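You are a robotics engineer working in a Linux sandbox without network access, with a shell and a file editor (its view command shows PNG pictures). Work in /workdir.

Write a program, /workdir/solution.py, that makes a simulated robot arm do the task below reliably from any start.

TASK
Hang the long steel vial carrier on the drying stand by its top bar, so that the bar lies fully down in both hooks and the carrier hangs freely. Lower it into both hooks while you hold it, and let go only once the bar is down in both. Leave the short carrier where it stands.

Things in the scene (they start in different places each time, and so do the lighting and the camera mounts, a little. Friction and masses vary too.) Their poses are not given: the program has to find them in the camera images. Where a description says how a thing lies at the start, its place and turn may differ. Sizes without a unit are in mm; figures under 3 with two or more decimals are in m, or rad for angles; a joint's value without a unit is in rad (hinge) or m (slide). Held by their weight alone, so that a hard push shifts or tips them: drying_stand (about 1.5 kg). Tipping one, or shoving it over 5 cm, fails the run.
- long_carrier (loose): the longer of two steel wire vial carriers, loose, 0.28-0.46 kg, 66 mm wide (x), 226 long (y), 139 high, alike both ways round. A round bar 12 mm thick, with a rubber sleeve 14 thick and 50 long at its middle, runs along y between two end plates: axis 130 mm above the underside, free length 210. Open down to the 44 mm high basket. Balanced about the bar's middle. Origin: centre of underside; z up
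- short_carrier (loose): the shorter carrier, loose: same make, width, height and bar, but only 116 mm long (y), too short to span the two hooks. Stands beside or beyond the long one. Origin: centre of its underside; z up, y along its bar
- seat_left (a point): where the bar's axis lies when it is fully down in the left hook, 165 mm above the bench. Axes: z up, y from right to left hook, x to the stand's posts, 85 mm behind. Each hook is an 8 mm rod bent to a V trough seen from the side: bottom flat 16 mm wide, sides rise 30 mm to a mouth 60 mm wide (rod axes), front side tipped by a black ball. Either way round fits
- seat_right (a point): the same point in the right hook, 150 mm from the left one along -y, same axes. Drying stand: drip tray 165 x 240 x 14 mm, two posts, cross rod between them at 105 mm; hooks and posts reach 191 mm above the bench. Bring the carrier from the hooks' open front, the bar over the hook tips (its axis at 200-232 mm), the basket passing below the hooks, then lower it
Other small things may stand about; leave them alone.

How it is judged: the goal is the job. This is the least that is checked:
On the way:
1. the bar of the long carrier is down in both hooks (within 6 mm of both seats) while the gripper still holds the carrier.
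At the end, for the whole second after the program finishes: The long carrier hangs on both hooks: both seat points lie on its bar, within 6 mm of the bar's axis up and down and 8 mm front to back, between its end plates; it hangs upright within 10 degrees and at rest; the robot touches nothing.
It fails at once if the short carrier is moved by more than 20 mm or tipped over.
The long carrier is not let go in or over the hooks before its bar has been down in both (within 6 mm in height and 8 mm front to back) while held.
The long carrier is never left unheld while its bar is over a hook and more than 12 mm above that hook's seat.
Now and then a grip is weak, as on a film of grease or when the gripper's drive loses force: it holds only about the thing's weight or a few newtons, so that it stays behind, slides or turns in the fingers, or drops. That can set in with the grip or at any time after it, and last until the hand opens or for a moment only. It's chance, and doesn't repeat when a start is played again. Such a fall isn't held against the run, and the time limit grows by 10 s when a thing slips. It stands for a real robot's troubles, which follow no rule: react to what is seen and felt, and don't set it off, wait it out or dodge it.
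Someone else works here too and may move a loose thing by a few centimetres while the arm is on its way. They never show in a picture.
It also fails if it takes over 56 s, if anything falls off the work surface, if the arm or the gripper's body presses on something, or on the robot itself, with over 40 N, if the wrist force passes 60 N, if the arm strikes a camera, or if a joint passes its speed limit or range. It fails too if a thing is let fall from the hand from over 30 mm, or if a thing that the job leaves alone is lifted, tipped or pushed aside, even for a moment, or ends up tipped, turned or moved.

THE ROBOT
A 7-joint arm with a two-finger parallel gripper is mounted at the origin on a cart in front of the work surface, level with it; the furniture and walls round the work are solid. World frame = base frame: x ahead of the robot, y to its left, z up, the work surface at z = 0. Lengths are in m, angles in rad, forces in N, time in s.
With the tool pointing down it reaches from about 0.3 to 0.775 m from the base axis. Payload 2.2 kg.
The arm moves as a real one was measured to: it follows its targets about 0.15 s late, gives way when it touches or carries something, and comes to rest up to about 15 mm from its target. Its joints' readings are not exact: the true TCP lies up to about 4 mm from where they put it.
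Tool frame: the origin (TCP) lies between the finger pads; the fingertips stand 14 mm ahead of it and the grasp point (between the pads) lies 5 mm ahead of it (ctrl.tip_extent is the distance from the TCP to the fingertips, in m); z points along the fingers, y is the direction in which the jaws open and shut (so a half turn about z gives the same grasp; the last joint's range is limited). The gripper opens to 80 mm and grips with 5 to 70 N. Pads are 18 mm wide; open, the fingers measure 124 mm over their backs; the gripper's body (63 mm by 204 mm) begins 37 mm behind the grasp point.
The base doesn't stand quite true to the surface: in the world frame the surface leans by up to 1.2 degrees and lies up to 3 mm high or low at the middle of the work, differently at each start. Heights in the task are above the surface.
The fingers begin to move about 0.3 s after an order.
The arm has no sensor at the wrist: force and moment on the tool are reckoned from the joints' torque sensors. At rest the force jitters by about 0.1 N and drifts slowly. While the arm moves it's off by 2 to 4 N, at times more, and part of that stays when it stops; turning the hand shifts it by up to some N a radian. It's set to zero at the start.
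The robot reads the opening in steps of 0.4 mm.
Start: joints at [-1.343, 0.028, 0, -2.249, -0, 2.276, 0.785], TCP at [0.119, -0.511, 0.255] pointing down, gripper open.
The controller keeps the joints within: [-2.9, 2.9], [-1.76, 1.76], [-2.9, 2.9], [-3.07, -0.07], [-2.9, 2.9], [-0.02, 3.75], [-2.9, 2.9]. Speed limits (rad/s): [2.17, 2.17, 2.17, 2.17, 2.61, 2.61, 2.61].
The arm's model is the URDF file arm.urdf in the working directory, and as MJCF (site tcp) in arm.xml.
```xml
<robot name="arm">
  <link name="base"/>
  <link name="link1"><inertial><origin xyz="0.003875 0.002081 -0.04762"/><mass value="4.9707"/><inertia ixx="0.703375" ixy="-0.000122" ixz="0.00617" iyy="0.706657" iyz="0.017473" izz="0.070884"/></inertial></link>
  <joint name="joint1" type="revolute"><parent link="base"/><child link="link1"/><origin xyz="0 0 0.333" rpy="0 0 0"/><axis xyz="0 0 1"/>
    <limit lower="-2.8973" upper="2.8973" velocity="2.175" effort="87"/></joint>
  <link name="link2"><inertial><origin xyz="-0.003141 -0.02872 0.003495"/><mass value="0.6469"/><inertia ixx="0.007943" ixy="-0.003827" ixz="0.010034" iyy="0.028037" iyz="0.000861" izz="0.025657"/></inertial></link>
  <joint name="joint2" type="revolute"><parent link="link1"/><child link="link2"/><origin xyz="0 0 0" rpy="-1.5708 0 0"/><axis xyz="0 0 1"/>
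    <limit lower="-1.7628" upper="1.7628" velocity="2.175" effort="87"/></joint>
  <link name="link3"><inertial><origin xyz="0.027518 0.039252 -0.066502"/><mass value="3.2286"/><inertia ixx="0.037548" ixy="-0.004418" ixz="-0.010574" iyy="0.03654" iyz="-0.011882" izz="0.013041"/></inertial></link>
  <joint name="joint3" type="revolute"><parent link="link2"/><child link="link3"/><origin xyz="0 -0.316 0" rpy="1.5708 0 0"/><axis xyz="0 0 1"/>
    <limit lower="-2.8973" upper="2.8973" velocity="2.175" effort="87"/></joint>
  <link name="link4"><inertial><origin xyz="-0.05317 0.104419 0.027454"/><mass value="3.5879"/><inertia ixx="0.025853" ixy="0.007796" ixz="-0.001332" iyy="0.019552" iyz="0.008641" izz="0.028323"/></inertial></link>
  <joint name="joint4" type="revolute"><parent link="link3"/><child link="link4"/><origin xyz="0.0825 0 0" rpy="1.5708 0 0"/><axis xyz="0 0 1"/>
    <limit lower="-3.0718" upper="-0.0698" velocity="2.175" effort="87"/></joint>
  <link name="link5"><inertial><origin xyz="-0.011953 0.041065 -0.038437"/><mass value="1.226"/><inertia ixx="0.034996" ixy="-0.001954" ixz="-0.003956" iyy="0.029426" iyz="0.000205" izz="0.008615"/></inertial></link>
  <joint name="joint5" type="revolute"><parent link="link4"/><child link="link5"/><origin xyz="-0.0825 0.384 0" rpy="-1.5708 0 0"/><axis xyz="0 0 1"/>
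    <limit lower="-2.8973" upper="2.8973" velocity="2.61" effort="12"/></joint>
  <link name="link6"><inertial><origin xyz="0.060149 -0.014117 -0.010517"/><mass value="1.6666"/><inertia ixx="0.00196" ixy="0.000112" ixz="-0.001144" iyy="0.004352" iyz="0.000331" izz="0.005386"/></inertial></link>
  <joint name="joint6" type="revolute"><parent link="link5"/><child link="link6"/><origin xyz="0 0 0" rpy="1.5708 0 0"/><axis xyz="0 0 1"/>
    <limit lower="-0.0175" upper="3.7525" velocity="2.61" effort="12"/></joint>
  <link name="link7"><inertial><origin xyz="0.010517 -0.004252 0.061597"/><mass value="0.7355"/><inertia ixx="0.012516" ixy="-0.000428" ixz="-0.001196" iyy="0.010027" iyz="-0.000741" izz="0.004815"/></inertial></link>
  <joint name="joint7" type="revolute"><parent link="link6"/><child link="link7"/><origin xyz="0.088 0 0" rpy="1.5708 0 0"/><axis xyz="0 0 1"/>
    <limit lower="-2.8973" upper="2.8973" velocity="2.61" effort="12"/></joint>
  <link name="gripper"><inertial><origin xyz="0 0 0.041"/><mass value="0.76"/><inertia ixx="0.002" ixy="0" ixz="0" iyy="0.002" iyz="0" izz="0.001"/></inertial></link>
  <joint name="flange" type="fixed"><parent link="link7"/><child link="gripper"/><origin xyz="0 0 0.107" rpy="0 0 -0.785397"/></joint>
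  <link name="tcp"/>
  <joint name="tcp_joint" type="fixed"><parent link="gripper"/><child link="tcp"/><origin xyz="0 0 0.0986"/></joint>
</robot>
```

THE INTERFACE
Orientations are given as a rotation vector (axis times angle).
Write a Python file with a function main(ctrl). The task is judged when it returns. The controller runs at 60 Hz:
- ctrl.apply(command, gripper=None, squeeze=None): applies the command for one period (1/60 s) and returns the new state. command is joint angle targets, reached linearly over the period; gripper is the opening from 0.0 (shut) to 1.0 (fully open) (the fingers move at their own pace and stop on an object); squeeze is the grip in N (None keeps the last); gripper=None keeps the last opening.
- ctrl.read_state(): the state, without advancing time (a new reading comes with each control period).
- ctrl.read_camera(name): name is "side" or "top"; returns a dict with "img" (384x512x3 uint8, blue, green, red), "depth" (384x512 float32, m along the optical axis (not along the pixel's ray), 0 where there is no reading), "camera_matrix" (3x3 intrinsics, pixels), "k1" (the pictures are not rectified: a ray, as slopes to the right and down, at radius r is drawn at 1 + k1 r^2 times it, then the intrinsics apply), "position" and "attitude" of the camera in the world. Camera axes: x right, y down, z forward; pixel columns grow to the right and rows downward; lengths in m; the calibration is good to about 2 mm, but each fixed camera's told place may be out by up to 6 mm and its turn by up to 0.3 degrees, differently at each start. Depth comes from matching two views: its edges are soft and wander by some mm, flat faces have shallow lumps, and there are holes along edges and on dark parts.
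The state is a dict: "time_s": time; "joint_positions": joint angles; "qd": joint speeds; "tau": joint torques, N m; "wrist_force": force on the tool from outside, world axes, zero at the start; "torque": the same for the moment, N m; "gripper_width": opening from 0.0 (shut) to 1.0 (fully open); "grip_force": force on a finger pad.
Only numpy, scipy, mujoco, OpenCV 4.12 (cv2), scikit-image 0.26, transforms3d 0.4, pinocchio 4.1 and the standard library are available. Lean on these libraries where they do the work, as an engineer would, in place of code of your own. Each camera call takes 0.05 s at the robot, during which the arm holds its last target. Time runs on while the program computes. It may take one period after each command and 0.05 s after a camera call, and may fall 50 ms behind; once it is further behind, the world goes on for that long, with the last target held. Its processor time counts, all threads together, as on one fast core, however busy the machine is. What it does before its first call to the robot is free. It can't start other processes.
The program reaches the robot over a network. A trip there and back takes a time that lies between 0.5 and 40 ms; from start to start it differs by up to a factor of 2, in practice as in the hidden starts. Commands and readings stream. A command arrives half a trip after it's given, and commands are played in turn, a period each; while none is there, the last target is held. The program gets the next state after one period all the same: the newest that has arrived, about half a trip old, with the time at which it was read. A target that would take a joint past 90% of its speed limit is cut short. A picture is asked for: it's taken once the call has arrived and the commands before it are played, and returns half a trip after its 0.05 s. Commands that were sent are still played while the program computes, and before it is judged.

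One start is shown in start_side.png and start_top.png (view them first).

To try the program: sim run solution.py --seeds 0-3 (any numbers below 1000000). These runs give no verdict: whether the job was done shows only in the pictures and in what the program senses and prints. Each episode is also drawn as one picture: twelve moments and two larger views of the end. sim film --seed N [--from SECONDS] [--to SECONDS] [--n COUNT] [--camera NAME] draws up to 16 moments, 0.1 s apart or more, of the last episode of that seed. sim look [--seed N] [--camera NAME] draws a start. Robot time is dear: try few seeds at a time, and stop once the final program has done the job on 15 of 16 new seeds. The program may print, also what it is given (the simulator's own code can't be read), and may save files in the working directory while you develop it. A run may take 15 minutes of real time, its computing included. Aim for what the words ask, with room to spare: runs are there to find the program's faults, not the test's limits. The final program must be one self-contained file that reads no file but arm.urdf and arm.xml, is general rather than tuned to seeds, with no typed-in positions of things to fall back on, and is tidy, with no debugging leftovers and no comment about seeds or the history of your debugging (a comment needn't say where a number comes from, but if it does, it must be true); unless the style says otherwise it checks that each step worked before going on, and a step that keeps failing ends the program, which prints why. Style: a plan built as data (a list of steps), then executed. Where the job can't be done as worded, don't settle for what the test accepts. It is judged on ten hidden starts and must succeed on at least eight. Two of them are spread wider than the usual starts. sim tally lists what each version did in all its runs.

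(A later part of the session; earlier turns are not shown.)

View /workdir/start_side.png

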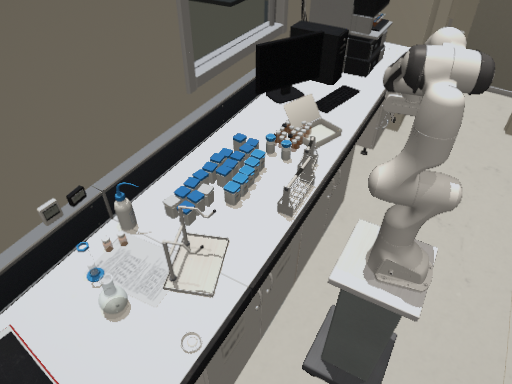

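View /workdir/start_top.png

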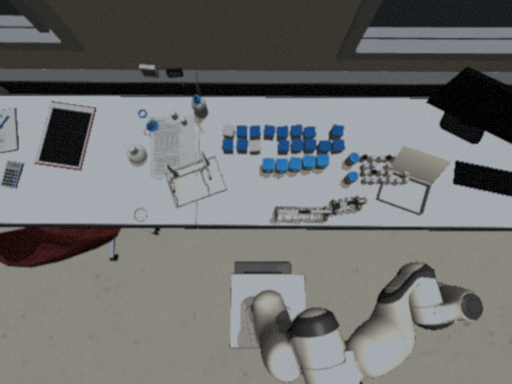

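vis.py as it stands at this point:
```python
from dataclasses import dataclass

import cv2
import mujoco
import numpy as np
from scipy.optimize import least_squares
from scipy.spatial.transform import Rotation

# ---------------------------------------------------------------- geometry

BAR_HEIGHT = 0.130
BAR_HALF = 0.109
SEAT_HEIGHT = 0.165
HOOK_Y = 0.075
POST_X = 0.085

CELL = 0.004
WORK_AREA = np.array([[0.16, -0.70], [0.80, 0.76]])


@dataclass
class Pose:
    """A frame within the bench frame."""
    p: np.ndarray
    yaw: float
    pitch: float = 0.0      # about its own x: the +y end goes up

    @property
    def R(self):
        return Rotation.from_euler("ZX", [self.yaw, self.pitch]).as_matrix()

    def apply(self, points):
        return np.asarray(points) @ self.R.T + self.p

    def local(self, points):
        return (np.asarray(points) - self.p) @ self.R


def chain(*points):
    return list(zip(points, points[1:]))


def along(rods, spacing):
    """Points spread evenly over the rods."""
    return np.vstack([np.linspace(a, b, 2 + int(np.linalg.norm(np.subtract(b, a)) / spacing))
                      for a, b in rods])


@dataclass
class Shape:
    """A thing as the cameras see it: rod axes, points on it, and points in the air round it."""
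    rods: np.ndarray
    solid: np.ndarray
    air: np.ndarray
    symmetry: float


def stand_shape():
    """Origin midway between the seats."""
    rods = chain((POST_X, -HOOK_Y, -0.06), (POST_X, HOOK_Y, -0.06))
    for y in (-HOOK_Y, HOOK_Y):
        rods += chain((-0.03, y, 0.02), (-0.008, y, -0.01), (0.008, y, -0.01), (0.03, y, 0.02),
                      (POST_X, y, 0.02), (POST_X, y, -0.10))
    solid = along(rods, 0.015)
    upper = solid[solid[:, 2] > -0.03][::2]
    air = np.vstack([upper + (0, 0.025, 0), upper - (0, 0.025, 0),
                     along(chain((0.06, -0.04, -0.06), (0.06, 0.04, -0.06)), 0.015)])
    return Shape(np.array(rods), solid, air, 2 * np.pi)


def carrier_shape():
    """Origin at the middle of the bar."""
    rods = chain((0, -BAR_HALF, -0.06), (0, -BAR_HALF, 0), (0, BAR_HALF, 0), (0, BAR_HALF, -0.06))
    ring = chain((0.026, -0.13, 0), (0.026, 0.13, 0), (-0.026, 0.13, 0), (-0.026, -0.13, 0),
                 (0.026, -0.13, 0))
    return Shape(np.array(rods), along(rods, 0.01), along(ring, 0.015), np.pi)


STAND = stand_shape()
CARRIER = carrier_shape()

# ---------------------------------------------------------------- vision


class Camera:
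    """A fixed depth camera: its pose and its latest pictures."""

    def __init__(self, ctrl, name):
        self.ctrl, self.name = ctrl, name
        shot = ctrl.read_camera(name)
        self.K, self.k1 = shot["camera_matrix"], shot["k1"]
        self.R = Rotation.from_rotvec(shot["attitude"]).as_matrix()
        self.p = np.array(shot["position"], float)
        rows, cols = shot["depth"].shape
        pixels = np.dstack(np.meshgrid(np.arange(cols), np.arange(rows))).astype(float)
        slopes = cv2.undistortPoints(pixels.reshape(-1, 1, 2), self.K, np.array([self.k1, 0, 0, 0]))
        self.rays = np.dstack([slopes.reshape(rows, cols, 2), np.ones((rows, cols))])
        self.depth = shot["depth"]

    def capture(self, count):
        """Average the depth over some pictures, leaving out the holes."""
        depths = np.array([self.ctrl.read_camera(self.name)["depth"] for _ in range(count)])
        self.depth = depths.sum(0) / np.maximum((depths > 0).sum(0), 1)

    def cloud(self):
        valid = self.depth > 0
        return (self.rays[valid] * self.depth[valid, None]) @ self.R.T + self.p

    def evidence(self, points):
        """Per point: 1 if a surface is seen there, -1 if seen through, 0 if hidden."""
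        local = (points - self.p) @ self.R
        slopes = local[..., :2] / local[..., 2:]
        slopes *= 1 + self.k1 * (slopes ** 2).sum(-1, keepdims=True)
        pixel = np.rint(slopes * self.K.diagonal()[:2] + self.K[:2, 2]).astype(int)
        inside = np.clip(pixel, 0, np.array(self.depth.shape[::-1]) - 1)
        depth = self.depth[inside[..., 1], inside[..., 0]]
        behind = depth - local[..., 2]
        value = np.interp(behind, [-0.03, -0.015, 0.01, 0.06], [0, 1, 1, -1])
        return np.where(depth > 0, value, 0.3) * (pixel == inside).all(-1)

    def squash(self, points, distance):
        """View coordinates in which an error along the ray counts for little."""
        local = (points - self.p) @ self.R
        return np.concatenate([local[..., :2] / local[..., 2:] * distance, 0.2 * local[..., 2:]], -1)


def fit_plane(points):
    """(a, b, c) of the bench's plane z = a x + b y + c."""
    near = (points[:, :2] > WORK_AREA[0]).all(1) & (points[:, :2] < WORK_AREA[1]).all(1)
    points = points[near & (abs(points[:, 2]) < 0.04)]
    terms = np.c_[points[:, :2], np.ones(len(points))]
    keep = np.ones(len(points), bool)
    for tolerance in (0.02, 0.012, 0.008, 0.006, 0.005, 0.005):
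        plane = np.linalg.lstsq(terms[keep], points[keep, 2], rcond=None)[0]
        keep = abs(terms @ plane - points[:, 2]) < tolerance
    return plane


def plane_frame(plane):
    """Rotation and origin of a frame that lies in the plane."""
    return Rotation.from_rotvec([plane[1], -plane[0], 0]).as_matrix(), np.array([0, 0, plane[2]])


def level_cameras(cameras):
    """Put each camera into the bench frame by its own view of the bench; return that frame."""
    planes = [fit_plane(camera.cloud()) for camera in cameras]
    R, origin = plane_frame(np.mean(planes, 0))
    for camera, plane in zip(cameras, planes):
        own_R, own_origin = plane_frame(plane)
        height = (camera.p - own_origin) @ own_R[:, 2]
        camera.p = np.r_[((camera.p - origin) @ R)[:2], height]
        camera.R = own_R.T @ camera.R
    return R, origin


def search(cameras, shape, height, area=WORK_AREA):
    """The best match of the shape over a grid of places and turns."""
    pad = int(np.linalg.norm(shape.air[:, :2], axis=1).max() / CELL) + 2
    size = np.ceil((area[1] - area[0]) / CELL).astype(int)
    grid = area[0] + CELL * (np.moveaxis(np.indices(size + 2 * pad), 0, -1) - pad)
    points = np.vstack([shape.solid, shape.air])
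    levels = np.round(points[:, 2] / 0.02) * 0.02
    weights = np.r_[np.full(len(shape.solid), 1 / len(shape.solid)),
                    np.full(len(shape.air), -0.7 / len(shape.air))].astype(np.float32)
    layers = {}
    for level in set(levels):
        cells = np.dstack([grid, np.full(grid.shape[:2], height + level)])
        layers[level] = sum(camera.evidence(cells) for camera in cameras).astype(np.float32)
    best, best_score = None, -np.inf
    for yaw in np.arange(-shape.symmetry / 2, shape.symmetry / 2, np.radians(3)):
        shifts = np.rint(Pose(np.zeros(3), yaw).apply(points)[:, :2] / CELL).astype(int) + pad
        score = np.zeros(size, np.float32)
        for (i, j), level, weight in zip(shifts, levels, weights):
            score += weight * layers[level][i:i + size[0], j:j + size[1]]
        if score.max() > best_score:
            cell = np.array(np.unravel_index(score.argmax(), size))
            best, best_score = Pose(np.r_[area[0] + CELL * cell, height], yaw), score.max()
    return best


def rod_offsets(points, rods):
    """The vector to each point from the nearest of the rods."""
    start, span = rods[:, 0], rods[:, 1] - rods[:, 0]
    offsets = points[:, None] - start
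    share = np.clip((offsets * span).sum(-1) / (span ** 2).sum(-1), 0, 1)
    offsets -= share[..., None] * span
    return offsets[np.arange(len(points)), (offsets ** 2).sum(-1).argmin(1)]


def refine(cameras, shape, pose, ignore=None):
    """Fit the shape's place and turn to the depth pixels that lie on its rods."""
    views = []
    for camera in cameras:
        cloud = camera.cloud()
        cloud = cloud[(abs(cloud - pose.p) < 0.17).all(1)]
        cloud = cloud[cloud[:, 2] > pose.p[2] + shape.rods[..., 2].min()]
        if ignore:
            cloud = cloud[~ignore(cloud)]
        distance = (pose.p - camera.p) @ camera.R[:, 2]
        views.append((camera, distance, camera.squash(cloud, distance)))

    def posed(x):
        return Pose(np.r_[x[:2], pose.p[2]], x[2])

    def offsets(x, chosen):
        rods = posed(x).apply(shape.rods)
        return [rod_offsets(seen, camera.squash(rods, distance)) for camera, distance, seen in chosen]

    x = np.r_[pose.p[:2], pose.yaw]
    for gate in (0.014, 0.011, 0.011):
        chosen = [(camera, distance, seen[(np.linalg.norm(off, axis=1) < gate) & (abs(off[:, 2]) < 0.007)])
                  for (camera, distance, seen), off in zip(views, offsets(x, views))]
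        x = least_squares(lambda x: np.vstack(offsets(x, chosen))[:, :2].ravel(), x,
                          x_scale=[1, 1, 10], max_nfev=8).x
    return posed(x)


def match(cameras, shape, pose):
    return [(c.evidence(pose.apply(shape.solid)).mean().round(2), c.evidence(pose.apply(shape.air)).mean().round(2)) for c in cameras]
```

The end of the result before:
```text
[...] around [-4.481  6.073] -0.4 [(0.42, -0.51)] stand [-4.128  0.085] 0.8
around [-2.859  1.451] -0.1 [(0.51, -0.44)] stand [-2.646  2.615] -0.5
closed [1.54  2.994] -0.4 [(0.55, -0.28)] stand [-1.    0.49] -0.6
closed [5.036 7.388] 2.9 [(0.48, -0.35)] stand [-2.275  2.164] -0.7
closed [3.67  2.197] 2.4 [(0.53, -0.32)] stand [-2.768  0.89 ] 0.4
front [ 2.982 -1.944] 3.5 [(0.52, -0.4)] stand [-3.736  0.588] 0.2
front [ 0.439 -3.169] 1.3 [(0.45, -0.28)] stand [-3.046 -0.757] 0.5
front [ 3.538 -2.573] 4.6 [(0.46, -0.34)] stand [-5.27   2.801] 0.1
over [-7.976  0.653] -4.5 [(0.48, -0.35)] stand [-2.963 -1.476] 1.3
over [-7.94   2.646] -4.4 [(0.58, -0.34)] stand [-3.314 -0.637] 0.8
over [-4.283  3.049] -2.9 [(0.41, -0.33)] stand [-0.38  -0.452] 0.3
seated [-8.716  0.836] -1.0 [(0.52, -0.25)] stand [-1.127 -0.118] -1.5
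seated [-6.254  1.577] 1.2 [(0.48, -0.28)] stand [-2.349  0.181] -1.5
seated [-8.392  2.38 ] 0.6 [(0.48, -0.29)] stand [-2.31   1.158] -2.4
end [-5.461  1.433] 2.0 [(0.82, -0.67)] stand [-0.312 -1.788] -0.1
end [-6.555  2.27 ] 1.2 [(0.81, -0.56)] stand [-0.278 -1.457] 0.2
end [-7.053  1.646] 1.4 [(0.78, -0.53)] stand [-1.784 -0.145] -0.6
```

```bash
cd /workdir; cat > solution.py <<'E'
"""Hang the long vial carrier on the drying stand by its top bar.

The job is the list PLAN at the end of this file. Each step checks its own result and names
the recovery and the step to resume from if it fails. Positions are in the bench frame: the
base frame, levelled to the work surface as the cameras see it.
"""
from collections import Counter, deque
from dataclasses import dataclass
from typing import Callable

import cv2
import mujoco
import numpy as np
from scipy.optimize import least_squares
from scipy.spatial.transform import Rotation

# Things.
BAR_HEIGHT = 0.130
BAR_HALF = 0.109
CARRIER_HALF = np.array([0.033, 0.113])
SEAT_HEIGHT = 0.165
ENTRY_RISE = 0.051          # of the bar over the seats as it passes the hook tips
HOOK_Y = 0.075
POST_X = 0.085

# Robot.
DT = 1 / 60
LAG = 0.15
HOLD_DEPTH = 0.002          # of the bar's axis ahead of the TCP
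SQUEEZE = 60.0
SEATING_SQUEEZE = 25.0      # light enough for the hooks to level the bar
SEATING_FORCE = 7.0
BUMP_FORCE = 16.0
BAR_WIDTHS = (0.009, 0.017)
MAX_OPENING = 0.080

# Search and planning.
WORK_AREA = np.array([[0.16, -0.70], [0.80, 0.76]])
SEARCH_CELL = 0.004
MAP_CELL = 0.008
CLEARANCE = 0.028
MAX_FAILURES = 3


class StepFailed(Exception):
    """A step did not have its intended result."""


class GripFailed(StepFailed):
    """The carrier is no longer held firmly."""


# ------------------------------------------------------------------ geometry

@dataclass
class Pose:
    """A frame in the bench frame. For hand, carrier and stand, y runs along the bar and z up."""
    p: np.ndarray
    R: np.ndarray

    @staticmethod
    def level(p, yaw):
        c, s = np.cos(yaw), np.sin(yaw)
        return Pose(np.array(p, float), np.array([[c, -s, 0], [s, c, 0], [0, 0, 1]]))

    @property
    def yaw(self):
        return np.arctan2(-self.R[0, 1], self.R[1, 1])

    @property
    def tilt(self):
        return np.arccos(np.clip(self.R[2, 2], -1, 1))

    def apply(self, points):
        return np.asarray(points) @ self.R.T + self.p

    def local(self, points):
        return (np.asarray(points) - self.p) @ self.R

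    def moved(self, shift=(0, 0, 0), turn=(0, 0, 0)):
        """Shifted and turned along its own axes."""
        return Pose(self.apply(shift), self.R @ Rotation.from_rotvec(turn).as_matrix())

    def at_height(self, z):
        return Pose.level([*self.p[:2], z], self.yaw)


def wrap(angle, period=2 * np.pi):
    return (angle + period / 2) % period - period / 2


def chain(*points):
    return list(zip(points, points[1:]))


def along(rods, spacing):
    """Points spread evenly over the rods."""
    return np.vstack([np.linspace(a, b, 2 + int(np.linalg.norm(np.subtract(b, a)) / spacing))
                      for a, b in rods])


def rod_offsets(points, rods):
    """The vector to each point from the nearest of the rods."""
    start, span = rods[:, 0], rods[:, 1] - rods[:, 0]
    offsets = points[:, None] - start
    share = np.clip((offsets * span).sum(-1) / (span ** 2).sum(-1), 0, 1)
    offsets -= share[..., None] * span
    return offsets[np.arange(len(points)), (offsets ** 2).sum(-1).argmin(1)]


@dataclass
class Shape:
    """A thing as the cameras see it: its rods' axes, points on them, points in the air nearby."""
    rods: np.ndarray
    solid: np.ndarray
    air: np.ndarray
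    symmetry: float


def stand_shape():
    """Origin midway between the seats."""
    rods = chain((POST_X, -HOOK_Y, -0.06), (POST_X, HOOK_Y, -0.06))
    for y in (-HOOK_Y, HOOK_Y):
        rods += chain((-0.03, y, 0.02), (-0.008, y, -0.01), (0.008, y, -0.01), (0.03, y, 0.02),
                      (POST_X, y, 0.02), (POST_X, y, -0.10))
    solid = along(rods, 0.015)
    hooks = solid[solid[:, 2] > -0.03][::2]
    air = np.vstack([hooks + (0, 0.025, 0), hooks - (0, 0.025, 0),
                     along(chain((0.06, -0.04, -0.06), (0.06, 0.04, -0.06)), 0.015)])
    return Shape(np.array(rods), solid, air, 2 * np.pi)


def carrier_shape():
    """Origin at the middle of the bar."""
    rods = chain((0, -BAR_HALF, -0.06), (0, -BAR_HALF, 0), (0, BAR_HALF, 0), (0, BAR_HALF, -0.06))
    ring = chain((0.026, -0.13, 0), (0.026, 0.13, 0), (-0.026, 0.13, 0), (-0.026, -0.13, 0),
                 (0.026, -0.13, 0))
    return Shape(np.array(rods), along(rods, 0.01), along(ring, 0.015), np.pi)


STAND = stand_shape()
CARRIER = carrier_shape()

# How far a fit may stray from its first guess: shift (m) and turn (rad) along its own axes.
ON_BENCH = (0.02, 0.02, 0, 0, 0, 0.2)
IN_HAND = (0.008, 0.02, 0.003, 0.02, 0.05, 0)


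# ------------------------------------------------------------------ vision

class Camera:
    """A fixed depth camera: its pose and its latest burst of pictures."""

    def __init__(self, ctrl, name):
        self.ctrl, self.name = ctrl, name
        shot = ctrl.read_camera(name)
        self.K, self.k1 = shot["camera_matrix"], shot["k1"]
        self.pose = Pose(np.array(shot["position"]),
                         Rotation.from_rotvec(shot["attitude"]).as_matrix())
        rows, cols = shot["depth"].shape
        pixels = np.dstack(np.meshgrid(np.arange(cols), np.arange(rows))).astype(float)
        slopes = cv2.undistortPoints(pixels.reshape(-1, 1, 2), self.K, np.array([self.k1, 0, 0, 0]))
        self.rays = np.dstack([slopes.reshape(rows, cols, 2), np.ones((rows, cols))])
        self.depths = self.nearest = self.image = None

    def capture(self, count):
        shots = [self.ctrl.read_camera(self.name) for _ in range(count)]
        self.image = np.mean([shot["img"] for shot in shots], 0, np.float32)
        self.depths = np.array([shot["depth"] for shot in shots])
        self.nearest = np.where(self.depths > 0, self.depths, np.inf).min(0)

    def pixels(self, points):
        """Row and column of each point, kept within the picture."""
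        local = self.pose.local(points)
        slopes = local[..., :2] / local[..., 2:]
        slopes *= 1 + self.k1 * (slopes ** 2).sum(-1, keepdims=True)
        pixel = np.rint(slopes * self.K.diagonal()[:2] + self.K[:2, 2]).astype(int)
        rows, cols = self.rays.shape[:2]
        return pixel[..., 1].clip(0, rows - 1), pixel[..., 0].clip(0, cols - 1)

    def window(self, points, border=10):
        """The part of the picture round the points."""
        return tuple(slice(max(i.min() - border, 0), i.max() + border) for i in self.pixels(points))

    def cloud(self, window=np.s_[:, :], count=None):
        rays = self.rays[window]
        depths = [depth[window] for depth in self.depths[:count]]
        return self.pose.apply(np.vstack([rays[d > 0] * d[d > 0, None] for d in depths]))

    def evidence(self, points):
        """Per point: 1 if a surface is seen there, -1 if it is seen through, 0 if it is hidden."""
        depth = self.nearest[self.pixels(points)]
        behind = depth - self.pose.local(points)[..., 2]
        value = np.interp(behind, [-0.035, -0.02, 0.01, 0.06], [0, 1, 1, -1])
        return np.where(np.isfinite(depth), value, 0.3)

    def squash(self, points, distance):
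        """View coordinates in which depth, smeared on thin rods, counts for little."""
        local = self.pose.local(points)
        depth = local[..., 2:]
        return np.concatenate([local[..., :2] * distance / depth, 0.2 * depth], -1)


def in_work_area(points):
    return points[((points[:, :2] > WORK_AREA[0]) & (points[:, :2] < WORK_AREA[1])).all(1)]


def fit_plane(points):
    """(a, b, c) of the bench's plane z = a x + b y + c."""
    points = in_work_area(points[abs(points[:, 2]) < 0.04])
    terms = np.c_[points[:, :2], np.ones(len(points))]
    keep = np.ones(len(points), bool)
    for tolerance in (0.02, 0.012, 0.008, 0.008, 0.008):
        plane = np.linalg.lstsq(terms[keep], points[keep, 2], rcond=None)[0]
        keep = abs(terms @ plane - points[:, 2]) < tolerance
    return plane


def level_cameras(cameras):
    """Put each camera into the bench frame by its own view of the bench; return that frame."""
    def frame(a, b, c):
        return Pose.level([0, 0, c], 0).moved(turn=(b, -a, 0))

    planes = [fit_plane(camera.cloud(count=2)) for camera in cameras]
    bench = frame(*np.mean(planes, 0))
    for camera, plane in zip(cameras, planes):
        own, told = frame(*plane), camera.pose
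        camera.pose = Pose(np.r_[bench.local(told.p)[:2], own.local(told.p)[2]], own.R.T @ told.R)
    return bench


def search(cameras, shape, height, area=WORK_AREA):
    """The best match of the shape over a grid of places and turns."""
    points = np.vstack([shape.solid, shape.air])
    weights = np.r_[np.full(len(shape.solid), 1 / len(shape.solid)),
                    np.full(len(shape.air), -0.7 / len(shape.air))].astype(np.float32)
    pad = int(np.linalg.norm(points[:, :2], axis=1).max() / SEARCH_CELL) + 2
    size = np.ceil((area[1] - area[0]) / SEARCH_CELL).astype(int)
    grid = area[0] + SEARCH_CELL * (np.moveaxis(np.indices(size + 2 * pad), 0, -1) - pad)
    levels = np.round(points[:, 2] / 0.02) * 0.02
    layers = {}
    for level in set(levels):
        cells = np.dstack([grid, np.full(grid.shape[:2], height + level)])
        layers[level] = sum(camera.evidence(cells) for camera in cameras).astype(np.float32)
    best, best_score = None, -np.inf
    for yaw in np.arange(-shape.symmetry / 2, shape.symmetry / 2, np.radians(3)):
        turned = Pose.level((0, 0, 0), yaw).apply(points)
        shifts = np.rint(turned[:, :2] / SEARCH_CELL).astype(int) + pad
        score = np.zeros(size, np.float32)
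        for (i, j), level, weight in zip(shifts, levels, weights):
            score += weight * layers[level][i:i + size[0], j:j + size[1]]
        if score.max() > best_score:
            place = area[0] + SEARCH_CELL * np.array(np.unravel_index(score.argmax(), size))
            best, best_score = Pose.level([*place, height], yaw), score.max()
    return best


def refine(cameras, shape, guess, slack, hand=None):
    """Fit the shape's pose to the depth pixels on its rods, leaving out those on the hand."""
    views = []
    for camera in cameras:
        cloud = camera.cloud(camera.window(guess.apply(shape.solid)))
        cloud = cloud[guess.local(cloud)[:, 2] > shape.rods[..., 2].min()]
        if hand:
            x, y, z = hand.local(cloud).T
            fingers = (abs(x) < 0.07) & (abs(y) < 0.025)
            body = (abs(x) < 0.11) & (abs(y) < 0.05) & (z > 0.02)
            cloud = cloud[~(fingers | body)]
        distance = camera.pose.local(guess.p)[2]
        views.append((camera, distance, camera.squash(cloud, distance)))
    basis = np.diag(slack)[np.nonzero(slack)]
    pixel_error = 0.007 * np.sqrt(len(cameras[0].depths))

    def posed(x):
        return guess.moved(*np.split(x @ basis, 2))

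    def offsets(x, views):
        rods = posed(x).apply(shape.rods)
        return [rod_offsets(seen, camera.squash(rods, distance)) for camera, distance, seen in views]

    def residuals(x, views):
        return np.r_[np.vstack(offsets(x, views))[:, :2].ravel() / pixel_error, x]

    x = np.zeros(len(basis))
    for gate in (0.016, 0.012, 0.011):
        near = [(camera, distance,
                 seen[(np.linalg.norm(off, axis=1) < gate) & (abs(off[:, 2]) < 0.008)])
                for (camera, distance, seen), off in zip(views, offsets(x, views))]
        x = least_squares(residuals, x, args=(near,), max_nfev=5).x
    return posed(x)


def support(cameras, shape, pose):
    """How well the pictures bear out the pose, from -1 (only air there) to 1 (all rods seen)."""
    seen = np.array([camera.evidence(pose.apply(shape.solid)) for camera in cameras])
    return np.where(seen.max(0) > 0, seen.max(0), seen.min(0)).mean()


# ------------------------------------------------------------------ arm

class Arm:
    """Guarded motion of the hand frame, whose origin is where a held bar's middle lies."""

    TOOL_AXES = np.array([[0, 1, 0], [1, 0, 0], [0, 0, -1]])
    GAIN = np.array([0.7, 0.7, 0.7, 0.7, 1.4, 1.4, 1.4])
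    INTEGRAL_GAIN = np.array([5, 5, 5, 5, 8, 8, 8])

    def __init__(self, ctrl, model, bench):
        self.ctrl, self.model, self.bench = ctrl, model, bench
        self.data = mujoco.MjData(model)
        self.state = ctrl.read_state()
        self.q = np.array(self.state["joint_positions"])
        self.q_expected = self.q.copy()
        self.integral, self.trim = np.zeros(7), np.zeros(7)
        self.goal = self.pose
        self.forces = deque([self.state["wrist_force"]], maxlen=6)
        self.force_trend = self.force
        self.opening, self.squeeze = 1.0, SQUEEZE
        self.holding = False
        self.weak_periods = 0

    def forward(self, q):
        self.data.qpos[:] = q
        mujoco.mj_kinematics(self.model, self.data)
        site = self.data.site("tcp")
        R = self.bench.R.T @ site.xmat.reshape(3, 3) @ self.TOOL_AXES
        return Pose(self.bench.local(site.xpos) - HOLD_DEPTH * R[:, 2], R)

    def inverse(self, goal):
        """One Newton step from the last joint target, with the elbow kept up (joint 3 at 0)."""
        now = self.forward(self.q)
        jacobian = np.zeros((7, 7))
        jacobian[6, 2] = 1
        mujoco.mj_comPos(self.model, self.data)
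        mujoco.mj_jacSite(self.model, self.data, jacobian[:3], jacobian[3:6],
                          self.model.site("tcp").id)
        turn = Rotation.from_matrix(goal.R @ now.R.T).as_rotvec()
        error = np.r_[self.bench.R @ (goal.p - now.p), self.bench.R @ turn, -self.q[2]]
        q = self.q + np.linalg.solve(jacobian, error)
        low, high = self.model.jnt_range.T
        if (q < low + 0.04).any() or (q > high - 0.04).any() or abs(q - self.q).max() > 2.2 * DT:
            raise StepFailed("the arm cannot reach there")
        return q

    @property
    def pose(self):
        return self.forward(self.state["joint_positions"])

    @property
    def force(self):
        return np.mean(self.forces, 0)

    @property
    def width(self):
        return self.state["gripper_width"] * MAX_OPENING

    def tick(self, goal, yielding=False):
        """One control period. Feedback cancels friction and sag, unless the arm is to yield."""
        self.q, self.goal = self.inverse(goal), goal
        speed = (self.q - self.q_expected) / LAG
        error = self.q_expected - self.state["joint_positions"]
        self.q_expected += speed * DT
        if not yielding:
            slowness = 1 / (1 + (speed / 0.2) ** 2)
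            self.integral += self.INTEGRAL_GAIN * DT * slowness * error.clip(-0.012, 0.012)
            self.integral = self.integral.clip(-0.07, 0.07)
            self.trim = self.integral + self.GAIN * error.clip(-0.02, 0.02)
        self.state = self.ctrl.apply(self.q + self.trim, self.opening, self.squeeze)
        self.forces.append(self.state["wrist_force"])
        self.force_trend += (self.force - self.force_trend) * DT / 1.5
        if np.linalg.norm(self.force - self.force_trend) > BUMP_FORCE:
            self.stop()
            raise StepFailed("the hand bumped into something")
        if self.holding:
            self.check_grip()

    def check_grip(self):
        weak = self.state["grip_force"] < 0.4 * self.squeeze or self.width < BAR_WIDTHS[0]
        self.weak_periods = self.weak_periods + 1 if weak else 0
        if self.weak_periods > 5:
            self.holding, self.weak_periods = False, 0
            raise GripFailed("the grip gave way")

    def stop(self):
        """Take the target back to where the arm is."""
        self.q = np.array(self.state["joint_positions"])
        self.q_expected = self.q.copy()
        self.integral, self.trim = np.zeros(7), np.zeros(7)
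        self.goal = self.pose
        self.force_trend = (self.force + self.force_trend) / 2

    def wait(self, seconds):
        for _ in range(round(seconds / DT)):
            self.tick(self.goal, yielding=True)

    def follow(self, path, seconds):
        """Run through path(0..1) with a smooth start and stop."""
        for u in np.linspace(0, 1, round(seconds / DT) + 1)[1:]:
            self.tick(path(0.5 - 0.5 * np.cos(np.pi * u)))

    def move(self, goal, speed=0.2):
        path = HandPath(self.goal, goal)
        self.follow(path, path.duration(speed))

    def settle(self, tolerance=0.0015):
        """Let the feedback bring the hand to its goal."""
        good = 0
        for _ in range(round(1.2 / DT)):
            self.tick(self.goal)
            pose = self.pose
            miss = np.linalg.norm(pose.p - self.goal.p)
            good = good + 1 if max(miss, 0.15 * abs(wrap(pose.yaw - self.goal.yaw))) < tolerance else 0
            if good >= 6:
                return
        if miss > 0.008:
            raise StepFailed(f"the hand stopped {miss * 1000:.0f} mm from its goal")

    def open(self, opening=1.0):
        self.holding, self.opening = False, opening
        for _ in range(round(2 / DT)):
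            self.wait(DT)
            if self.state["gripper_width"] > opening - 0.08:
                return
        raise StepFailed("the fingers did not open")

    def close(self, squeeze):
        self.opening, self.squeeze = 0.0, squeeze
        for _ in range(round(1.5 / DT)):
            self.wait(DT)
            if self.width < BAR_WIDTHS[1] and self.state["grip_force"] > 0.8 * squeeze:
                break
        self.wait(0.15)
        if not BAR_WIDTHS[0] < self.width < BAR_WIDTHS[1]:
            raise StepFailed(f"the fingers closed to {self.width * 1000:.0f} mm, not on the bar")
        self.holding = True


def wrist_yaw(pose):
    """The hand's yaw on the branch that the last joint can reach."""
    middle = np.arctan2(pose.p[1], pose.p[0]) - np.pi / 4
    return middle + wrap(pose.yaw - middle)


class HandPath:
    """From one hand pose to another: straight, or a Bezier curve bowed along the bench's x."""

    def __init__(self, start, end, bows=(0, 0)):
        self.controls = np.linspace(start.p, end.p, 4)
        self.controls[1:3, 0] += bows
        self.yaws = np.array([wrist_yaw(start), wrist_yaw(end)])
        self.leans = np.array([Rotation.from_matrix(pose.at_height(0).R.T @ pose.R).as_rotvec()
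                               for pose in (start, end)])

    def points(self, u):
        v = 1 - u
        return np.array([v ** 3, 3 * v * v * u, 3 * v * u * u, u ** 3]).T @ self.controls

    def __call__(self, u):
        mix = np.array([1 - u, u])
        return Pose.level(self.points(u), mix @ self.yaws).moved(turn=mix @ self.leans)

    def duration(self, speed):
        length = np.linalg.norm(np.diff(self.points(np.linspace(0, 1, 12)), axis=0), axis=1).sum()
        turn = np.ptp(self.yaws) + 2 * np.linalg.norm(self.leans[1] - self.leans[0])
        return 0.3 + max(length / speed, turn / 1.2)


# ------------------------------------------------------------------ route

def under_carrier(points, pose, margin):
    """Which points lie in the carrier's footprint, grown by the margin."""
    return (abs(pose.at_height(0).local(points)[:, :2]) < CARRIER_HALF + margin).all(1)


def plan_route(obstacles, bench_edge, start, end):
    """The level path that carries lowest, clear of obstacles and, if it can, over the bench."""
    size = np.ceil((WORK_AREA[1] - WORK_AREA[0]) / MAP_CELL).astype(int)

    def cells(points):
        return tuple(((points[:, :2] - WORK_AREA[0]) / MAP_CELL).astype(int).clip(0, size - 1).T)

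    heights = np.zeros(size, np.float32)
    np.maximum.at(heights, cells(obstacles), obstacles[:, 2])
    side = 2 * int(np.linalg.norm(CARRIER_HALF + CLEARANCE) / MAP_CELL) + 3
    around = np.c_[(np.indices((side, side)).reshape(2, -1).T - side // 2) * MAP_CELL,
                   np.zeros(side * side)]
    stages = np.linspace(0, 1, 30)
    grown = []
    for yaw in np.linspace(wrist_yaw(start), wrist_yaw(end), len(stages)):
        footprint = under_carrier(around, Pose.level((0, 0, 0), yaw), CLEARANCE)
        grown.append(cv2.dilate(heights, footprint.reshape(side, side).astype(np.uint8)))
    grown = np.array(grown)

    options = []
    bows = np.linspace(-0.24, 0.24, 13)
    for pair in ((a, b) for a in bows for b in bows):
        points = HandPath(start, end, pair).points(stages)
        below = grown[(np.arange(len(stages)), *cells(points))]
        overhang = (bench_edge + 0.06 - points[:, 0]).clip(0)
        out_of_reach = (abs(np.linalg.norm(points[:, :2], axis=1) - 0.53) - 0.2).clip(0)
        cost = (below.max() + below.mean() + 6 * overhang.mean() + 20 * out_of_reach.max()
                + 0.1 * np.linalg.norm(pair))
        options.append((cost, pair, below.max() + CLEARANCE + BAR_HEIGHT))
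    _, pair, height = min(options)
    height = max(height, start.p[2])
    return HandPath(start.at_height(height), end.at_height(height), pair)


# ------------------------------------------------------------------ steps

class Job:
    """The steps of the job, and what they know of the scene."""

    def __init__(self, ctrl):
        model = mujoco.MjModel.from_xml_path("arm.xml")
        self.cameras = self.top, self.side = Camera(ctrl, "top"), Camera(ctrl, "side")
        self.look(2)
        self.arm = Arm(ctrl, model, level_cameras(self.cameras))
        self.stand = self.carrier = None
        self.side_view = None       # the carrier as the side camera alone places it
        self.obstacles = self.bench_edge = self.route = None
        self.bar_in_hand = np.zeros(3)

    def look(self, count):
        for camera in self.cameras:
            camera.capture(count)

    def hand_at(self, x, z):
        """The hand's pose that puts the bar at (x, 0, z) in the stand's frame."""
        pose = self.stand.moved((x, 0, z))
        if self.reversed:
            pose = pose.moved(turn=(0, 0, np.pi))
        return pose.moved(-self.bar_in_hand)

    def grasp_pose(self):
        """The hand round the bar's middle, the way round that needs less turning at the stand."""
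        yaw = self.stand.yaw + wrap(self.carrier.yaw - self.stand.yaw, np.pi)
        bearing = np.arctan2(self.carrier.p[1], self.carrier.p[0])
        if yaw - bearing > 1.9:
            yaw -= np.pi
        return Pose.level(self.carrier.p, yaw)

    def clutter(self, camera, ceiling):
        """Points on things that stand on the bench, apart from the long carrier."""
        cloud = camera.cloud(count=2)
        cloud = in_work_area(cloud[(cloud[:, 2] > 0.018) & (cloud[:, 2] < ceiling)])
        cloud = cloud[(cloud[:, 0] > self.bench_edge) & ~under_carrier(cloud, self.carrier, 0.008)]
        distance = camera.pose.local(self.carrier.p)[2]
        smear = rod_offsets(camera.squash(cloud, distance)[:, :2],
                            camera.squash(self.carrier.apply(CARRIER.rods), distance)[..., :2])
        return cloud[np.linalg.norm(smear, axis=1) > 0.022]

    def find_stand(self):
        """Find the stand, and shift the cameras so that they agree on its place."""
        self.look(5)
        guess = search(self.cameras, STAND, SEAT_HEIGHT)
        places = [refine([camera], STAND, guess, ON_BENCH).p for camera in self.cameras]
        guess.p = np.mean(places, 0)
        for camera, place in zip(self.cameras, places):
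            camera.pose.p += guess.p - place
        self.stand = refine(self.cameras, STAND, guess, ON_BENCH)
        if support(self.cameras, STAND, self.stand) < 0.4:
            raise StepFailed("the stand is not to be seen")

    def find_carrier(self):
        self.look(4)
        guess = search(self.cameras, CARRIER, BAR_HEIGHT)
        self.carrier = refine(self.cameras, CARRIER, guess, ON_BENCH)
        if support(self.cameras, CARRIER, self.carrier) < 0.7:
            raise StepFailed("the long carrier is not to be seen")
        self.side_view = refine([self.side], CARRIER, self.carrier, ON_BENCH)
        cloud = in_work_area(self.top.cloud(count=1))
        self.bench_edge = np.percentile(cloud[abs(cloud[:, 2]) < 0.005, 0], 2)
        self.obstacles = self.clutter(self.top, 0.3)

    def approach(self):
        """Go over the carrier, passing above everything on the way."""
        arm, grasp = self.arm, self.grasp_pose()
        arm.opening = 1.0
        arm.move(grasp.at_height(0.25), speed=0.35)
        self.track_carrier()

    def track_carrier(self):
        """Look whether the carrier has been moved, and follow it. The hand hides it from above."""
        self.arm.wait(0.1)
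        self.side.capture(4)
        before = self.side_view
        area = before.p[:2] + np.array([[-0.09], [0.09]])
        fits = [refine([self.side], CARRIER, guess, ON_BENCH, self.arm.pose)
                for guess in (before, search([self.side], CARRIER, before.p[2], area))]
        scores = [support([self.side], CARRIER, fit) for fit in fits]
        if max(scores) < 0.15:
            raise StepFailed("the carrier is no longer where it was")
        now = fits[int(scores[1] > scores[0] + 0.1)]
        shift, turn = now.p - before.p, wrap(now.yaw - before.yaw, np.pi)
        across, lengthwise, _ = abs(before.local(now.p))
        if across < 0.006 and lengthwise < 0.010 and abs(turn) < 0.06:
            return False
        self.side_view = now
        self.carrier = Pose.level(self.carrier.p + shift, self.carrier.yaw + turn)
        return True

    def grasp(self):
        arm = self.arm
        for _ in range(MAX_FAILURES):
            arm.move(self.grasp_pose().moved((0, 0, 0.045)))
            if not self.track_carrier():
                break
        else:
            raise StepFailed("the carrier does not keep still")
        arm.move(self.grasp_pose(), speed=0.08)
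        arm.settle()
        arm.close(SQUEEZE)
        self.bar_in_hand = np.array([0, 0, self.carrier.p[2] - arm.pose.p[2]])

    def lift(self):
        self.reversed = False
        self.route = plan_route(self.obstacles, self.bench_edge, self.arm.goal, self.hand_at(-0.11, 0))
        self.arm.move(self.route(0), speed=0.15)

    def carry(self):
        self.arm.follow(self.route, self.route.duration(0.25))
        self.arm.move(self.hand_at(-0.11, ENTRY_RISE), speed=0.15)
        self.arm.settle(0.004)

    def align(self):
        """See the bar and the stand in the same pictures, so that the cameras' errors cancel."""
        self.arm.wait(0.1)
        self.look(5)
        self.arm.wait(2 * DT)
        hand = self.arm.pose
        bar = refine(self.cameras, CARRIER, hand.moved(self.bar_in_hand), IN_HAND, hand)
        if support(self.cameras, CARRIER, bar) < 0.3:
            raise GripFailed("the carrier has shifted in the fingers")
        self.bar_in_hand = hand.local(bar.p)
        stand = refine(self.cameras, STAND, self.stand, ON_BENCH, hand)
        if support(self.cameras, STAND, stand) < 0.2:
            raise StepFailed("the stand is no longer where it was")
        if np.linalg.norm(stand.p - self.stand.p) > 0.005:
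            self.stand = stand

    def enter(self):
        self.arm.move(self.hand_at(0, ENTRY_RISE), speed=0.12)
        self.arm.settle(0.004)

    def lower(self):
        """Lower the bar until the hooks bear it, and check that this is at the seats' height."""
        arm = self.arm
        arm.move(self.hand_at(0, 0.02), speed=0.06)
        arm.settle(0.002)
        free = []
        while arm.goal.p[2] > self.hand_at(0, 0.010).p[2]:
            arm.tick(arm.goal.moved((0, 0, -0.02 * DT)))
            free.append(arm.force)
        free = np.mean(free, 0)
        arm.squeeze = SEATING_SQUEEZE
        while (load := arm.force[2] - free[2]) < SEATING_FORCE:
            if arm.goal.p[2] < self.hand_at(0, -0.02).p[2]:
                raise StepFailed("the hooks did not take the load")
            arm.tick(arm.goal.moved((0, 0, -0.014 * DT)), yielding=load > 3)
        arm.wait(0.3)
        self.push = (arm.force - free) @ self.stand.R
        self.miss = self.stand.local(arm.pose.apply(self.bar_in_hand))
        if self.miss[2] > 0.004:
            raise StepFailed(f"the bar stopped {self.miss[2] * 1000:.0f} mm above the seats")

    def release(self):
        self.arm.open(0.6)
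        self.arm.move(self.arm.goal.moved((0, 0, 0.15)), speed=0.15)

    def confirm(self):
        self.look(4)
        bar = refine(self.cameras, CARRIER, self.stand, ON_BENCH)
        if support(self.cameras, CARRIER, bar) < 0.4:
            raise StepFailed("the carrier is not seen in the hooks")

    # Recoveries.

    def pause(self):
        self.arm.wait(0.3)

    def back_out(self):
        self.arm.move(self.arm.goal.at_height(self.hand_at(0, ENTRY_RISE).p[2]), speed=0.1)
        self.arm.move(self.hand_at(-0.11, ENTRY_RISE), speed=0.12)

    def start_over(self):
        arm = self.arm
        arm.holding = False
        arm.wait(0.3)
        if arm.width > BAR_WIDTHS[0] and arm.goal.p[2] > 0.15:
            arm.wait(1)
            raise StepFailed("todo")
        arm.open()
        arm.move(arm.goal.at_height(max(arm.goal.p[2], 0.27)))
        arm.move(Pose.level((0.15, -0.45, 0.3), -1.2), speed=0.4)


@dataclass(frozen=True)
class Step:
    name: str
    action: Callable
    recovery: Callable
    resume: str


PLAN = [
    Step("find stand", Job.find_stand, Job.pause, "find stand"),
    Step("find carrier", Job.find_carrier, Job.pause, "find carrier"),
    Step("approach", Job.approach, Job.start_over, "find carrier"),
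    Step("grasp", Job.grasp, Job.start_over, "find carrier"),
    Step("lift", Job.lift, Job.start_over, "find carrier"),
    Step("carry", Job.carry, Job.start_over, "find carrier"),
    Step("align", Job.align, Job.pause, "align"),
    Step("enter", Job.enter, Job.back_out, "align"),
    Step("lower", Job.lower, Job.back_out, "align"),
    Step("release", Job.release, Job.pause, "release"),
    Step("confirm", Job.confirm, Job.start_over, "find carrier"),
]


def execute(plan, job):
    """Run the steps in turn. A failed grip, in whichever step, starts the job over."""
    names = [step.name for step in plan]
    failures = Counter()
    index, recovery = 0, None
    while index < len(plan):
        step = plan[index]
        try:
            if recovery:
                recovery(job)
                recovery = None
            step.action(job)
            index += 1
        except StepFailed as failure:
            print(f"{step.name}: {failure}")
            failures[step.name] += 1
            if failures[step.name] >= MAX_FAILURES:
                print(f"Giving up: step '{step.name}' keeps failing.")
                return
            if isinstance(failure, GripFailed):
                recovery, index = Job.start_over, names.index("find carrier")
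            elif not recovery:
                recovery, index = step.recovery, names.index(step.resume)
    print("The long carrier hangs in both hooks.")


def main(ctrl):
    execute(PLAN, Job(ctrl))
E
cat > tail.py <<'E'

# ---- development harness
import pickle,time
np.set_printoptions(precision=1,suppress=True,linewidth=200,legacy='1.25')
class Rec:
    def __init__(s,c):s.c=c;s.log=[];s.pics=[];s.tag='';s.job=None;s.t0=0;s.drop=0
    def read_state(s):return s.c.read_state()
    def read_camera(s,n):
        r=s.c.read_camera(n);s.pics.append((s.tag,n,r));return r
    def apply(s,q,g=None,sq=None):
        if DROP and s.tag==DROP[0] and s.drop==0 and s.log[-1]['time_s']-s.t0>DROP[1]:s.drop=1
        if 0<s.drop<14:s.drop+=1;g=.4
        r=s.c.apply(q,g,sq);s.log.append(dict(r,tag=s.tag,cmd=q,g=s.job.arm.goal.p,p=s.job.arm.forward(r['joint_positions']).p));return r
_sup=support;SUP=[]
def support(*a):
    r=_sup(*a);SUP.append(round(float(r),2));return r
def main(ctrl):
    R=Rec(ctrl);job=R.job=Job(R);P=lambda p:'%s %.1f'%(p.p*1e3,np.degrees(p.yaw))
    def wrapstep(st):
        def f(j):
            R.tag=st.name;R.t0=ctrl.read_state()['time_s'];SUP.clear();o=''
            try:
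                st.action(j)
                n=st.name
                if n=='find stand':o=P(j.stand)
                if n in('find carrier','approach','grasp'):o=P(j.carrier)+' tilt %.0f w%.1f dz %.1f edge %.2f'%(np.degrees(j.carrier.tilt),j.arm.width*1e3,j.bar_in_hand[2]*1e3,j.bench_edge)
                if n=='lift':o='h %.3f'%j.arm.goal.p[2]
                if n=='align':o='inhand %s stand %s'%(j.bar_in_hand*1e3,P(j.stand));j.bar_in_hand=j.bar_in_hand+BIAS
                if n=='lower':
                    o='push %s miss %s'%(getattr(j,'push',''),j.stand.local(j.arm.pose.apply(j.bar_in_hand-BIAS))*1e3);R.tag='x_held';R.read_camera('side')
                if n=='release':R.tag='x_free';R.read_camera('side')
            finally:print('%5.1f %-12s'%(ctrl.read_state()['time_s'],st.name),SUP,o);R.tag='recover'
        return Step(st.name,f,*[getattr(st,k) for k in list(st.__dataclass_fields__)[2:]])
    try:
        execute([wrapstep(s) for s in PLAN],job)
        R.tag='x_end'
        for _ in range(END):R.read_camera('side')
    finally:
        f='data/r_%d.pkl'%(time.time()*1e3);print(f)
        pickle.dump(dict(log=R.log,pics=R.pics,cams=[(c.pose.p,c.pose.R) for c in job.cameras],stand=(job.stand.p,job.stand.R)),open('/workdir/'+f,'wb'))
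E
cat > go.sh <<'E'
#!/bin/bash
# go.sh seeds [python overrides]
(cat solution.py; echo "DROP=None;END=0;BIAS=np.zeros(3)"; echo "$2"; cat tail.py) > dev.py
sim run dev.py --seeds $1 > out.txt; grep -v "data/r_" out.txt
awk '/^seed [0-9]+:/{s=$2;gsub(":","",s)} /data\/r_/{system("mv "$NF" data/run"s".pkl")}' out.txt
E
chmod +x go.sh; df -h . | tail -1; ./go.sh 1-4 END=30
```

```text
/dev/vda        252G  2.8G   79G   4% /
seed 1: stopped at 23.32 s: the program stopped with an error, or used up its computing time (23.32 s, 0.78 s of it while the program computed)
  peaks (forces smoothed over 0.04 s; joint_speed as a share of its limit): {'wrist_N': 6.35, 'joint_speed': 0.46}
  printed:
    Traceback (most recent call last):
      File "/workdir/dev.py", line 790, in main
        pickle.dump(dict(log=R.log,pics=R.pics,cams=[(c.pose.p,c.pose.R) for c in job.cameras],stand=(job.stand.p,job.stand.R)),open('/workdir/'+f,'wb'))
        ~~~~~~~~~~~^^^^^^^^^^^^^^^^^^^^^^^^^^^^^^^^^^^^^^^^^^^^^^^^^^^^^^^^^^^^^^^^^^^^^^^^^^^^^^^^^^^^^^^^^^^^^^^^^^^^^^^^^^^^^^^^^^^^^^^^^^^^^^^^^^^^^^
    OSError: [Errno 27] File too large
      1.6 find stand   [0.44] [508.2 310.7 165. ] 28.6
      2.3 find carrier [0.93] [ 417.2 -342.4  130. ] -14.4 tilt 0 w79.8 dz 0.0 edge 0.36
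      5.2 approach     [0.58, 0.58] [ 417.2 -342.4  130. ] -14.4 tilt 0 w79.8 dz 0.0 edge 0.36
      8.6 grasp        [0.33, 0.33] [ 417.2 -342.4  130. ] -14.4 tilt 0 w12.8 dz -0.9 edge 0.36
      9.7 lift         [] h 0.248
     13.7 carry        [] 
     14.6 align        [0.67, 0.59] inhand [-1.1  6.2 -0.7] stand [508.2 310.7 165. ] 28.6
     16.0 enter        [] 
     18.7 lower        [] push [-2.4 -0.7  6.3] miss [0.3 0.2 3.1]
     20.8 release      [] 
     21.3 confirm      [0.74] 
    The long carrier hangs in both hooks.
seed 2: stopped at 29.40 s: the program stopped with an error, or used up its computing time (29.4 s, 0.71 s of it while the program computed)
  peaks (forces smoothed over 0.04 s; joint_speed as a share of its limit): {'wrist_N': 6.17, 'joint_speed': 0.45}; upsets: ['drying_stand was moved 19 mm at 16.0 s']
  printed:
    Traceback (most recent call last):
      File "/workdir/dev.py", line 790, in main
        pickle.dump(dict(log=R.log,pics=R.pics,cams=[(c.pose.p,c.pose.R) for c in job.cameras],stand=(job.stand.p,job.stand.R)),open('/workdir/'+f,'wb'))
        ~~~~~~~~~~~^^^^^^^^^^^^^^^^^^^^^^^^^^^^^^^^^^^^^^^^^^^^^^^^^^^^^^^^^^^^^^^^^^^^^^^^^^^^^^^^^^^^^^^^^^^^^^^^^^^^^^^^^^^^^^^^^^^^^^^^^^^^^^^^^^^^^^
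    OSError: [Errno 27] File too large
      1.6 find stand   [0.58] [561.9 292.  165. ] -32.8
      2.3 find carrier [0.92] [ 498.3 -317.2  130. ] -14.5 tilt 0 w79.8 dz 0.0 edge 0.37
      5.2 approach     [0.77, 0.76] [ 498.3 -317.2  130. ] -14.5 tilt 0 w79.8 dz 0.0 edge 0.37
      8.9 grasp        [0.57, 0.51] [ 498.3 -317.2  130. ] -14.5 tilt 0 w12.8 dz 0.2 edge 0.37
     10.3 lift         [] h 0.294
     14.2 carry        [] 
     15.1 align        [0.73, 0.35] inhand [-1.   2.4  5. ] stand [593.3 348.5 165. ] -62.2
     16.8 enter        [] 
     20.8 lower        [] push [ 1.8 -1.9  7.5] miss [ 1.   1.9 -5.9]
     22.9 release      [] 
     23.4 confirm      [0.31] 
    confirm: the carrier is not seen in the hooks
    find carrier: todo
    find carrier: todo
    find carrier: todo
    Giving up: step 'find carrier' keeps failing.
seed 3: stopped at 20.06 s: the program stopped with an error, or used up its computing time (20.06 s, 0.72 s of it while the program computed)
  peaks (forces smoothed over 0.04 s; joint_speed as a share of its limit): {'wrist_N': 6.73, 'joint_speed': 0.46}; upsets: ['drying_stand was moved 25 mm at 14.2 s']
  printed:
    Traceback (most recent call last):
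      File "/workdir/dev.py", line 790, in main
        pickle.dump(dict(log=R.log,pics=R.pics,cams=[(c.pose.p,c.pose.R) for c in job.cameras],stand=(job.stand.p,job.stand.R)),open('/workdir/'+f,'wb'))
        ~~~~~~~~~~~^^^^^^^^^^^^^^^^^^^^^^^^^^^^^^^^^^^^^^^^^^^^^^^^^^^^^^^^^^^^^^^^^^^^^^^^^^^^^^^^^^^^^^^^^^^^^^^^^^^^^^^^^^^^^^^^^^^^^^^^^^^^^^^^^^^^^^
    OSError: [Errno 27] File too large
      1.7 find stand   [0.52] [505.9 245.4 165. ] -19.6
      2.5 find carrier [0.95] [ 553.  -269.5  130. ] 12.6 tilt 0 w79.8 dz 0.0 edge 0.36
      5.8 approach     [0.73, 0.72] [ 553.  -269.5  130. ] 12.6 tilt 0 w79.8 dz 0.0 edge 0.36
      9.5 grasp        [0.8, 0.8] [ 553.  -269.5  130. ] 12.6 tilt 0 w12.8 dz 1.0 edge 0.36
     11.0 lift         [] h 0.304
     14.6 carry        [] 
     15.4 align        [0.72, -0.87] 
    align: the stand is no longer where it was
     16.6 align        [0.78, -0.85] 
    align: the stand is no longer where it was
     17.8 align        [0.77, -0.81] 
    align: the stand is no longer where it was
    Giving up: step 'align' keeps failing.
seed 4: stopped at 23.67 s: the program stopped with an error, or used up its computing time (23.67 s, 0.76 s of it while the program computed)
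  peaks (forces smoothed over 0.04 s; joint_speed as a share of its limit): {'wrist_N': 6.25, 'joint_speed': 0.44}
  printed:
    Traceback (most recent call last):
      File "/workdir/dev.py", line 790, in main
        pickle.dump(dict(log=R.log,pics=R.pics,cams=[(c.pose.p,c.pose.R) for c in job.cameras],stand=(job.stand.p,job.stand.R)),open('/workdir/'+f,'wb'))
        ~~~~~~~~~~~^^^^^^^^^^^^^^^^^^^^^^^^^^^^^^^^^^^^^^^^^^^^^^^^^^^^^^^^^^^^^^^^^^^^^^^^^^^^^^^^^^^^^^^^^^^^^^^^^^^^^^^^^^^^^^^^^^^^^^^^^^^^^^^^^^^^^^
    OSError: [Errno 27] File too large
      1.6 find stand   [0.57] [590.8 387.1 165. ] 12.5
      2.2 find carrier [0.97] [ 488.8 -307.5  130. ] -14.8 tilt 0 w79.8 dz 0.0 edge 0.36
      5.2 approach     [0.63, 0.63] [ 488.8 -307.5  130. ] -14.8 tilt 0 w79.8 dz 0.0 edge 0.36
      8.4 grasp        [0.6, 0.6] [ 488.8 -307.5  130. ] -14.8 tilt 0 w12.8 dz -0.8 edge 0.36
      9.5 lift         [] h 0.240
     13.5 carry        [] 
     14.4 align        [0.86, 0.46] inhand [-0.1  0.5  0.6] stand [590.8 387.1 165. ] 12.5
     16.1 enter        [] 
     19.1 lower        [] push [-1.5 -1.7  9.1] miss [-0.2 -0.2 -0.5]
     21.1 release      [] 
     21.7 confirm      [0.96] 
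    The long carrier hangs in both hooks.
seed 1 drawn, picture: /workdir/pics/film_21_1.png
seed 2 drawn, picture: /workdir/pics/film_21_2.png
seed 3 drawn, picture: /workdir/pics/film_21_3.png
seed 4 drawn, picture: /workdir/pics/film_21_4.png
4 run
```

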